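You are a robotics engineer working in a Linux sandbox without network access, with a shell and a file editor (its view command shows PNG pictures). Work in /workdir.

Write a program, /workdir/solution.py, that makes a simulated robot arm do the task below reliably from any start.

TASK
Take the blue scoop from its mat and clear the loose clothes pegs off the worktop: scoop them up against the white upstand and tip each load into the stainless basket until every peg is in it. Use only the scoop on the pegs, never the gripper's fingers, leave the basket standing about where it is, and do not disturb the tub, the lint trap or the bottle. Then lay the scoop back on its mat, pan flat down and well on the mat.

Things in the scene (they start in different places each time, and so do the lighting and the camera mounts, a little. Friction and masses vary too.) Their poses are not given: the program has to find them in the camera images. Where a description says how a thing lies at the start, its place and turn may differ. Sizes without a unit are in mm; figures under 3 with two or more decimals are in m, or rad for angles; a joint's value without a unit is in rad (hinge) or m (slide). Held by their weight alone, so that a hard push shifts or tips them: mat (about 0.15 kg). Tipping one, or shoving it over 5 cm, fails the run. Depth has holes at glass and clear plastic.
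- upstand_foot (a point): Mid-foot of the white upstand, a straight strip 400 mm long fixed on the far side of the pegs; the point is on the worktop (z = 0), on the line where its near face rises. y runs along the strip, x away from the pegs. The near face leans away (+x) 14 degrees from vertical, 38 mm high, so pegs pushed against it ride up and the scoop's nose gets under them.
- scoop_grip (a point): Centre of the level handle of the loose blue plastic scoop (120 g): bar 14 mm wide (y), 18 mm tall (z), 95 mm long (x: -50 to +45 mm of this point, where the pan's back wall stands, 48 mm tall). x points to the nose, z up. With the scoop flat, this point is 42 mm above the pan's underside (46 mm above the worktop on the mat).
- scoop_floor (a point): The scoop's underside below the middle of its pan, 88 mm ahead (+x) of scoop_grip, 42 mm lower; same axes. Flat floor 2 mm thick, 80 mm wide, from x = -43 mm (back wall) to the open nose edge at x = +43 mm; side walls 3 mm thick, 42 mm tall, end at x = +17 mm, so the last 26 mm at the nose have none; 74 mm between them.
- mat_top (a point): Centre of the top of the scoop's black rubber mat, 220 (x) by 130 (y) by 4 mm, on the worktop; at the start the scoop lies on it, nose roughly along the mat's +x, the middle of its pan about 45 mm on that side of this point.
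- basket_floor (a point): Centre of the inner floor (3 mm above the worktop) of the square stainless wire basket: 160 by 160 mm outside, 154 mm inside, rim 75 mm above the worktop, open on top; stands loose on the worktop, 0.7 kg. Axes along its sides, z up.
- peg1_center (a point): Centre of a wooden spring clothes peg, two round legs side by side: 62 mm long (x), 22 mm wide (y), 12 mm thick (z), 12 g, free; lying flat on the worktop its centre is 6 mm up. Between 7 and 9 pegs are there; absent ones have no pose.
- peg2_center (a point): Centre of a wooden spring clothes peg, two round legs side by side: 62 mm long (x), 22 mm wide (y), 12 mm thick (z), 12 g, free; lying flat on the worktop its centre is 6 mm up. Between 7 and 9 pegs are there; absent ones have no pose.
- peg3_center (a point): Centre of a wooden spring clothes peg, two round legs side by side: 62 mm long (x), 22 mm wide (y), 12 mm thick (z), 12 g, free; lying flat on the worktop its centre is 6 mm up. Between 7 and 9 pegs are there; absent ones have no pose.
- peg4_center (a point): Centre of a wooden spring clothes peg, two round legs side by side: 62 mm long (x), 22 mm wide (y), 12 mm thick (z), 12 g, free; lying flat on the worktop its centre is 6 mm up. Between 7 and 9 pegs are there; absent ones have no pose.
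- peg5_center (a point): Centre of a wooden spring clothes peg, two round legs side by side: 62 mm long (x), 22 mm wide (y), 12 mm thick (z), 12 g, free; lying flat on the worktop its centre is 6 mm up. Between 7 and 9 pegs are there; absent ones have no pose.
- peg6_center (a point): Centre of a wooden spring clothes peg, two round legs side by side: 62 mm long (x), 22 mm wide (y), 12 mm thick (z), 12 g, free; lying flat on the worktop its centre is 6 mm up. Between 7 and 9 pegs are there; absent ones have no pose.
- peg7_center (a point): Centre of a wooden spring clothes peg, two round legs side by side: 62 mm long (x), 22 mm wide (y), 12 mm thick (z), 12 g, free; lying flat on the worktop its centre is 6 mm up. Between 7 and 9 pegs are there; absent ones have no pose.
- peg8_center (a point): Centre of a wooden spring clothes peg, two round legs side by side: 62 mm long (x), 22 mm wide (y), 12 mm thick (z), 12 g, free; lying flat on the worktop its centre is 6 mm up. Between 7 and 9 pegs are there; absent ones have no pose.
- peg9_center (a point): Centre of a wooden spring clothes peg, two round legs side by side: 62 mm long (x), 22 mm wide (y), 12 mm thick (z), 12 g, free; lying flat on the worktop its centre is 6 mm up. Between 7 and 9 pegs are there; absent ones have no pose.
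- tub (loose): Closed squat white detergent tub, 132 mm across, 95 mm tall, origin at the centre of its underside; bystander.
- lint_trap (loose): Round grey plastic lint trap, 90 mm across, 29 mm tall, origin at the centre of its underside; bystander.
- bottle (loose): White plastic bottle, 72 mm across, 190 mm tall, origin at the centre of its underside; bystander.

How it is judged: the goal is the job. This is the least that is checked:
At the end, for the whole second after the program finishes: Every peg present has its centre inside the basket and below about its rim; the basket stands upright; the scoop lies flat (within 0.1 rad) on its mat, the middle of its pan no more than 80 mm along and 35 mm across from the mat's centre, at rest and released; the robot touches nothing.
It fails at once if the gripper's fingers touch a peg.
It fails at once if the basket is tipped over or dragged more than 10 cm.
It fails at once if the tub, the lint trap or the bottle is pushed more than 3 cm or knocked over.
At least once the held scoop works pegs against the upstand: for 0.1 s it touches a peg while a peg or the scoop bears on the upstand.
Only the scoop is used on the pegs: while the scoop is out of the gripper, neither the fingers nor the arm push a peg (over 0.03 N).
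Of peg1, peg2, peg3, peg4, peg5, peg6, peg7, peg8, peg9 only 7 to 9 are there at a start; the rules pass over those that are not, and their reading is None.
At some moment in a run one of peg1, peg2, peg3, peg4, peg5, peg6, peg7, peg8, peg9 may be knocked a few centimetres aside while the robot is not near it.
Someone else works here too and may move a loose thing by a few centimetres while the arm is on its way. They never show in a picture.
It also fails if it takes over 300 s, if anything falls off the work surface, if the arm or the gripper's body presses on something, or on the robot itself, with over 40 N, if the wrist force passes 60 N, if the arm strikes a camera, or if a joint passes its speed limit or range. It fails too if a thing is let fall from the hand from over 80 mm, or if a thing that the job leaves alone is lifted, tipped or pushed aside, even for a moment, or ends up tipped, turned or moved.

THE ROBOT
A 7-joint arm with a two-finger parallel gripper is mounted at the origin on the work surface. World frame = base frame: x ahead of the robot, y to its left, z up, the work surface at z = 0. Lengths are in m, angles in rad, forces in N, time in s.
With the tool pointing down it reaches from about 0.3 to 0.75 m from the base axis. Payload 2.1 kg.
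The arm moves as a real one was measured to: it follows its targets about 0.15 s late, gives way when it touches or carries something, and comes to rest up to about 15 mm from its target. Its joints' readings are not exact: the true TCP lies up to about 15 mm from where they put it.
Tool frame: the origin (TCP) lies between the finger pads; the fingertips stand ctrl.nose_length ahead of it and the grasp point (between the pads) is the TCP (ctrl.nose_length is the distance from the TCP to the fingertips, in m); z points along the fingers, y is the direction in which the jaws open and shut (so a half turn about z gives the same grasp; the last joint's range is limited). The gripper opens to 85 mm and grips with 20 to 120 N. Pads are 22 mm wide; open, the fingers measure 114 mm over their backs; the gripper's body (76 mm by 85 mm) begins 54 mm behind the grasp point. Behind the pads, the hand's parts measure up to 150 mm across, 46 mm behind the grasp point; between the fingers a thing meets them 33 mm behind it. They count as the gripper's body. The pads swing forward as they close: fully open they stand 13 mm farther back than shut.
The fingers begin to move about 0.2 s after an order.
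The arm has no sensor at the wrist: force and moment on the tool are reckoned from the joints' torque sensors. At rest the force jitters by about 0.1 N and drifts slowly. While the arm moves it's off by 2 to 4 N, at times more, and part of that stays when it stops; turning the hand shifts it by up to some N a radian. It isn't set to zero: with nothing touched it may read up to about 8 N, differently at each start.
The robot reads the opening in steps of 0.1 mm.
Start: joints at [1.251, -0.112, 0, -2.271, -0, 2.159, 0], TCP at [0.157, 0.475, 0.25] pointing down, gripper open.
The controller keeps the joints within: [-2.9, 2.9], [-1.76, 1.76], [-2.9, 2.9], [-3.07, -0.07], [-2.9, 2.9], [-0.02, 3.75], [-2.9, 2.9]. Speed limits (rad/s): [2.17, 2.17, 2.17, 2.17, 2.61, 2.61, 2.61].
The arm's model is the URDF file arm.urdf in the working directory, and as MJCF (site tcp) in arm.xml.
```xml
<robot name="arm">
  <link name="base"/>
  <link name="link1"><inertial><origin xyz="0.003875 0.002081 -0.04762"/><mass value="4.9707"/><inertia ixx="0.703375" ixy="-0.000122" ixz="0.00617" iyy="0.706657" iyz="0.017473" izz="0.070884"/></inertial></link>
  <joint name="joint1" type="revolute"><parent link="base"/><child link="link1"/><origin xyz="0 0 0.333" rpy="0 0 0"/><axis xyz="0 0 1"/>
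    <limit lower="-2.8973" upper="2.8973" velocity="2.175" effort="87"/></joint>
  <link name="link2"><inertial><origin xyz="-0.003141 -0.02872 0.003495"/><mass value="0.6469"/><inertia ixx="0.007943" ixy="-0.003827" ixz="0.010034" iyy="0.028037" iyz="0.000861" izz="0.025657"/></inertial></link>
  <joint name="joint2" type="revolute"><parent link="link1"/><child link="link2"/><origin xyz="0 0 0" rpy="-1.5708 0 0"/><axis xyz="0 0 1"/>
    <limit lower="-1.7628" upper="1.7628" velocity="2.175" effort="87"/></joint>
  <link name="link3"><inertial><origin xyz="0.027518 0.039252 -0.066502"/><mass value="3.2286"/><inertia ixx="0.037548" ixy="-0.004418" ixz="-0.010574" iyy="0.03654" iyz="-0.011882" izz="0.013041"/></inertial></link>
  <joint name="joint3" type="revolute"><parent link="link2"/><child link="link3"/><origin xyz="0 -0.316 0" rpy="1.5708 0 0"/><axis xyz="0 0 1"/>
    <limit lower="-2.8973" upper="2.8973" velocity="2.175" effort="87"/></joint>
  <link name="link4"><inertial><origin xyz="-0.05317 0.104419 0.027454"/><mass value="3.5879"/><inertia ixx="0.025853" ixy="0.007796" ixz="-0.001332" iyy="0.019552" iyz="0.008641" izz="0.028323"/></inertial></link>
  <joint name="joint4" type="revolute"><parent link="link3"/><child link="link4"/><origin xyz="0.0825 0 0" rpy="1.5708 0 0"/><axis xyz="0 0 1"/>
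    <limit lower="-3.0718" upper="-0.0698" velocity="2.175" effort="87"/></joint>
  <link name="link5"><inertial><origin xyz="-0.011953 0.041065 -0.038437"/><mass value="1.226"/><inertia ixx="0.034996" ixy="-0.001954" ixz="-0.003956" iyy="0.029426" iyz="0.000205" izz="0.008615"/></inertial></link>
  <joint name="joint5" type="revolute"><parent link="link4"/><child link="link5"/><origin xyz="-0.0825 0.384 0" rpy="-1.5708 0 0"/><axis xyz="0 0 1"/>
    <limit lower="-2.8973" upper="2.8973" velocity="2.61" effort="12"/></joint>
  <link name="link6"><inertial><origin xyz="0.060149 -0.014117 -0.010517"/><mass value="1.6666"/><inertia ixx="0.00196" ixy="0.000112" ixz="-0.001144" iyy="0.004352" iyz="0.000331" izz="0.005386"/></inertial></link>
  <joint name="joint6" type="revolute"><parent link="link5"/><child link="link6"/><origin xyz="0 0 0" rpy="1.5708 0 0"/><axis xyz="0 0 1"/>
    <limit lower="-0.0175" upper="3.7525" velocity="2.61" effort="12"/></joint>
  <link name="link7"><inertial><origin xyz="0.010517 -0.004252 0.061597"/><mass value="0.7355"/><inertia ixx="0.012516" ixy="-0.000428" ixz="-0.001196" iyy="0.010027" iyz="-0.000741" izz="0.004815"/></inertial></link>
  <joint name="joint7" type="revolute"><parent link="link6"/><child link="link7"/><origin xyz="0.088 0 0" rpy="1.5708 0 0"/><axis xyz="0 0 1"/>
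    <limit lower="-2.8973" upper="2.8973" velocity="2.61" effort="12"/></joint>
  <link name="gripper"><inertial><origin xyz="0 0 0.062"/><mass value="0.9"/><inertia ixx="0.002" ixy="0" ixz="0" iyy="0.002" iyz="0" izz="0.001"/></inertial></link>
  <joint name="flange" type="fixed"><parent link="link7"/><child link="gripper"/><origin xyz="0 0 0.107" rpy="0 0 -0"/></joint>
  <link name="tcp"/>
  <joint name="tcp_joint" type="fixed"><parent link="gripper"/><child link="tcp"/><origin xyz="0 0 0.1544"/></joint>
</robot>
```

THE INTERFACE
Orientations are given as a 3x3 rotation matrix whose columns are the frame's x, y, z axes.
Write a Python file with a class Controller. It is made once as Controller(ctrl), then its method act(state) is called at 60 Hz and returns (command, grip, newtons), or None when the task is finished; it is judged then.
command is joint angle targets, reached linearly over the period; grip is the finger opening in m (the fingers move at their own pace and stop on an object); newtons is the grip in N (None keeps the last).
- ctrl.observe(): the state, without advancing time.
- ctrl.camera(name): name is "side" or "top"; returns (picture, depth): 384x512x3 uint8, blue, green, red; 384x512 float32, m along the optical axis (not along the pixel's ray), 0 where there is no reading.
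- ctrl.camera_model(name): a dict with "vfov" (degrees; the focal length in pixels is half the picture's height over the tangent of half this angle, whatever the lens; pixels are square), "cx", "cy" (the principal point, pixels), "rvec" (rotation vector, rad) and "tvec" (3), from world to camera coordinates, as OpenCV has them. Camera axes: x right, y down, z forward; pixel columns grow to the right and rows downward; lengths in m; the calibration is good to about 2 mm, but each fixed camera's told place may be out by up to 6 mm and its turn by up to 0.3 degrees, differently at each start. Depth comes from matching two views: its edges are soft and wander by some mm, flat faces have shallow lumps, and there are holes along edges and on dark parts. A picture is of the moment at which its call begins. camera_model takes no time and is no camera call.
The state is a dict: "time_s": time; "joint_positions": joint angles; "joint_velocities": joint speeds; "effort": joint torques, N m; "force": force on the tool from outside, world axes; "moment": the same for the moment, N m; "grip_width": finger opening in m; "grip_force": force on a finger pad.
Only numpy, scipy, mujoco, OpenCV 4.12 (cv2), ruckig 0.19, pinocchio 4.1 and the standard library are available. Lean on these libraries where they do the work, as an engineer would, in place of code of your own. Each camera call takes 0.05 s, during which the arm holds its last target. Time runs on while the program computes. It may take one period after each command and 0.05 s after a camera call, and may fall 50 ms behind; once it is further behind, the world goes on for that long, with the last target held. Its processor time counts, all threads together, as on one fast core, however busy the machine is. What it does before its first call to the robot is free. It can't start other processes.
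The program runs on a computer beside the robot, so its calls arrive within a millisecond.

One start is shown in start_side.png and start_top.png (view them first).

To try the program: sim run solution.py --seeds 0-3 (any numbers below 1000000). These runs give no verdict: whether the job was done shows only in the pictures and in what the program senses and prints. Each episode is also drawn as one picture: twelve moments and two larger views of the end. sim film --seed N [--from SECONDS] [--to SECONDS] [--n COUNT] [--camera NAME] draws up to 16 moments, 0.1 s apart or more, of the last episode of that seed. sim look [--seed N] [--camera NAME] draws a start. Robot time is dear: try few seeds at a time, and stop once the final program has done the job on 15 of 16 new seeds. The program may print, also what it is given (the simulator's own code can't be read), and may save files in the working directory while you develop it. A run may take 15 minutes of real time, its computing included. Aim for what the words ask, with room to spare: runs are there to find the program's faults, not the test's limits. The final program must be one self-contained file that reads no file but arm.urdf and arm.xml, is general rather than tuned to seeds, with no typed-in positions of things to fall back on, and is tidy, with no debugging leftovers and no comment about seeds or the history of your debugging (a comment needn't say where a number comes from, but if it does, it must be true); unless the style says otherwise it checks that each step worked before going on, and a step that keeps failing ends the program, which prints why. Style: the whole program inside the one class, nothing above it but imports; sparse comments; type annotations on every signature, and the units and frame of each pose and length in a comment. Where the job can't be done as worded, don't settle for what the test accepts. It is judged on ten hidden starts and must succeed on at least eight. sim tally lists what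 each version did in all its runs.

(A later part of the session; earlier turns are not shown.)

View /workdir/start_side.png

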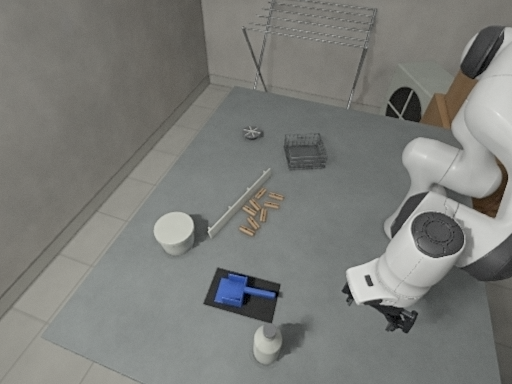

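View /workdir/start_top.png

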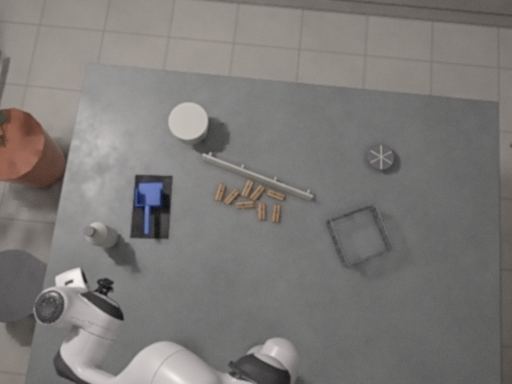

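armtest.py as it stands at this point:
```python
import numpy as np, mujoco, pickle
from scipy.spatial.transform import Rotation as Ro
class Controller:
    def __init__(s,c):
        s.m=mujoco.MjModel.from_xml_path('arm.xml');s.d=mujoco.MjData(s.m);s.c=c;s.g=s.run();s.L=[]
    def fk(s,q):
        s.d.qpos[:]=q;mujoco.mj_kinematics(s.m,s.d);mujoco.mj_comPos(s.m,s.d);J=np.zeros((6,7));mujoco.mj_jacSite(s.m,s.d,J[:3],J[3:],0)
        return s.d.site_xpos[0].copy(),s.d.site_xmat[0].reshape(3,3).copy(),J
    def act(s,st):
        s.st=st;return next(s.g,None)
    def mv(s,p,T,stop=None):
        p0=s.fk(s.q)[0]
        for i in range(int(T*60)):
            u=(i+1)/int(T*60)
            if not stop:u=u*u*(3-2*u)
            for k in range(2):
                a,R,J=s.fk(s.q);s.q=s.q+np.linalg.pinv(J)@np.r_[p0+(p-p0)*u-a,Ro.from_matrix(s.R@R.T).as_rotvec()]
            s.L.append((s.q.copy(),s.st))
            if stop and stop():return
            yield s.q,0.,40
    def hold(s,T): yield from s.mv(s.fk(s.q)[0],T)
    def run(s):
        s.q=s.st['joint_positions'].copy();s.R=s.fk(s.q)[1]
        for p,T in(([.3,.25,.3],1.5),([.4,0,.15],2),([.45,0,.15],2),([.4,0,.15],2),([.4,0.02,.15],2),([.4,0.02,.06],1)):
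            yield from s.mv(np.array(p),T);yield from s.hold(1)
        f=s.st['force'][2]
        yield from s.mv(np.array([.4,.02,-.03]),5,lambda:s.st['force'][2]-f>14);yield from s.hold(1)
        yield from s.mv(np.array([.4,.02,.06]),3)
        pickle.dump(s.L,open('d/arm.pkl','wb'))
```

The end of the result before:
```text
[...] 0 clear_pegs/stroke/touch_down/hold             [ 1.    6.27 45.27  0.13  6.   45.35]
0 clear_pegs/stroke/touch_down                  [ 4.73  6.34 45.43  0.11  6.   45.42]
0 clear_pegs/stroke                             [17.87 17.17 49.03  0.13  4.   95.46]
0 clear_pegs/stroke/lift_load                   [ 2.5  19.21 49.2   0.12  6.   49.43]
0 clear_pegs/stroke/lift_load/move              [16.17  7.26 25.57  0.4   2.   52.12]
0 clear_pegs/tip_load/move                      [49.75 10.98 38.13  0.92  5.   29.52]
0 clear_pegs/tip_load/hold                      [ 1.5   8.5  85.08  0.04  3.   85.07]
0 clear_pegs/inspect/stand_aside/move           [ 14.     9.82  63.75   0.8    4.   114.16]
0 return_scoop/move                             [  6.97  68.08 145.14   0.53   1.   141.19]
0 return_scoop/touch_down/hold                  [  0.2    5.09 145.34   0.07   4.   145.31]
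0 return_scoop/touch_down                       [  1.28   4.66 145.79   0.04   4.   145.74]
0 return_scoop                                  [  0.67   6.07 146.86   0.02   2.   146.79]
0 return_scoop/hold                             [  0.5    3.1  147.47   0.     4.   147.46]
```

```bash
cd /workdir; cat > idn.py <<'E'
from armtest import *
from scipy.ndimage import gaussian_filter1d as G
np.set_printoptions(precision=2,suppress=True,linewidth=200)
s=Controller(None);L=pickle.load(open('d/arm.pkl','rb'))
U=np.array([l[0] for l in L]);Q=np.array([l[1]['joint_positions'] for l in L]);E=np.array([l[1]['effort'] for l in L]);V=np.gradient(Q,axis=0)*60;A=np.gradient(V,axis=0)*60
g=[];Js=[]
for q in Q:
    Js.append(s.fk(q)[2]);s.d.qvel[:]=0;mujoco.mj_forward(s.m,s.d);g.append(s.d.qfrc_bias.copy())
Y=E-np.array(g)+A*s.m.dof_armature
for dl in (0,1,2,3,4):
    e=np.roll(U,dl,0)-Q;X=[]
    for i,J in enumerate(Js):
        a,b=J[:3].T@J[:3],J[3:].T@J[3:]
        X.append(np.c_[np.diag(e[i]),a@e[i],b@e[i],-np.diag(V[i]),-a@V[i],-b@V[i],-np.diag(np.sign(V[i])),np.eye(7)])
    X=G(np.array(X),2,axis=0);y=G(Y,2,axis=0);m=G((abs(V)>.01)*1.,2,axis=0)>.99;m[:10]=0
    w=np.r_[np.ones(4),3*np.ones(3)];X=X*w[:,None];y=y*w
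    c=np.linalg.lstsq(X[m],y[m],rcond=None)[0];print(dl,np.std(X[m]@c-y[m]).round(3),'K',c[:9],'D',c[9:18],'f',c[18:25])
    K=np.array([40,30,50,25,35,25,10,750,15.]);y2=y-X[...,:9]@K;c=np.linalg.lstsq(X[m][:,9:],y2[m],rcond=None)[0];print('   fixedK',np.std(X[m][:,9:]@c-y2[m]).round(3),c[:9],c[9:16])
E
python idn.py
```

```text
0 0.501 K [ 28.61  38.32  38.13  -1.34  11.42  -4.41  -1.81 145.89  -4.01] D [ 4.27  4.36  9.07 -0.01  1.79 -0.37 -0.46 14.55  1.38] f [ 0.01 -0.05 -0.63 -0.73 -0.52 -0.83 -0.43]
   fixedK 0.834 [  4.39   2.54   9.91   2.27   5.74   5.24   1.99 108.81   8.26] [ 0.82  0.11 -0.62  0.57  0.12  0.74  0.01]
1 0.504 K [ 31.41  39.61  40.97  -1.75  14.18  -3.7   -2.37 170.7   -3.43] D [ 4.22  4.14  8.88  0.02  2.08 -0.23 -0.49 14.81  1.49] f [ 0.09 -0.02 -0.58 -0.69 -0.45 -0.77 -0.45]
   fixedK 0.766 [ 3.47  2.34  9.35  2.47  5.28  4.84  1.81 95.94  6.73] [ 0.84  0.09 -0.62  0.54  0.1   0.75  0.01]
2 0.509 K [ 34.76  40.39  43.72  -2.11  17.85  -2.55  -2.8  194.91  -2.61] D [ 4.18  3.82  8.65  0.11  2.43 -0.04 -0.47 13.84  1.56] f [ 0.17  0.01 -0.54 -0.66 -0.35 -0.69 -0.45]
   fixedK 0.717 [ 2.54  2.12  8.74  2.6   4.79  4.44  1.63 83.07  5.32] [ 0.86  0.07 -0.63  0.52  0.09  0.76  0.01]
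3 0.515 K [ 38.61  40.28  46.25  -2.33  22.53  -1.02  -2.93 216.53  -1.48] D [ 4.12  3.36  8.35  0.26  2.79  0.16 -0.41 11.41  1.56] f [ 0.26  0.   -0.5  -0.62 -0.23 -0.61 -0.45]
   fixedK 0.688 [ 1.61  1.86  8.1   2.67  4.27  4.04  1.44 70.2   4.04] [ 0.88  0.06 -0.63  0.51  0.09  0.77  0.01]
4 0.523 K [ 42.65  38.77  48.28  -2.42  27.67   0.63  -2.7  233.    -0.11] D [ 3.99  2.75  7.96  0.46  3.05  0.33 -0.3   7.59  1.42] f [ 0.35 -0.04 -0.48 -0.59 -0.1  -0.53 -0.44]
   fixedK 0.675 [ 0.69  1.58  7.41  2.67  3.72  3.63  1.26 57.36  2.9 ] [ 0.89  0.04 -0.63  0.49  0.09  0.78  0.02]
```

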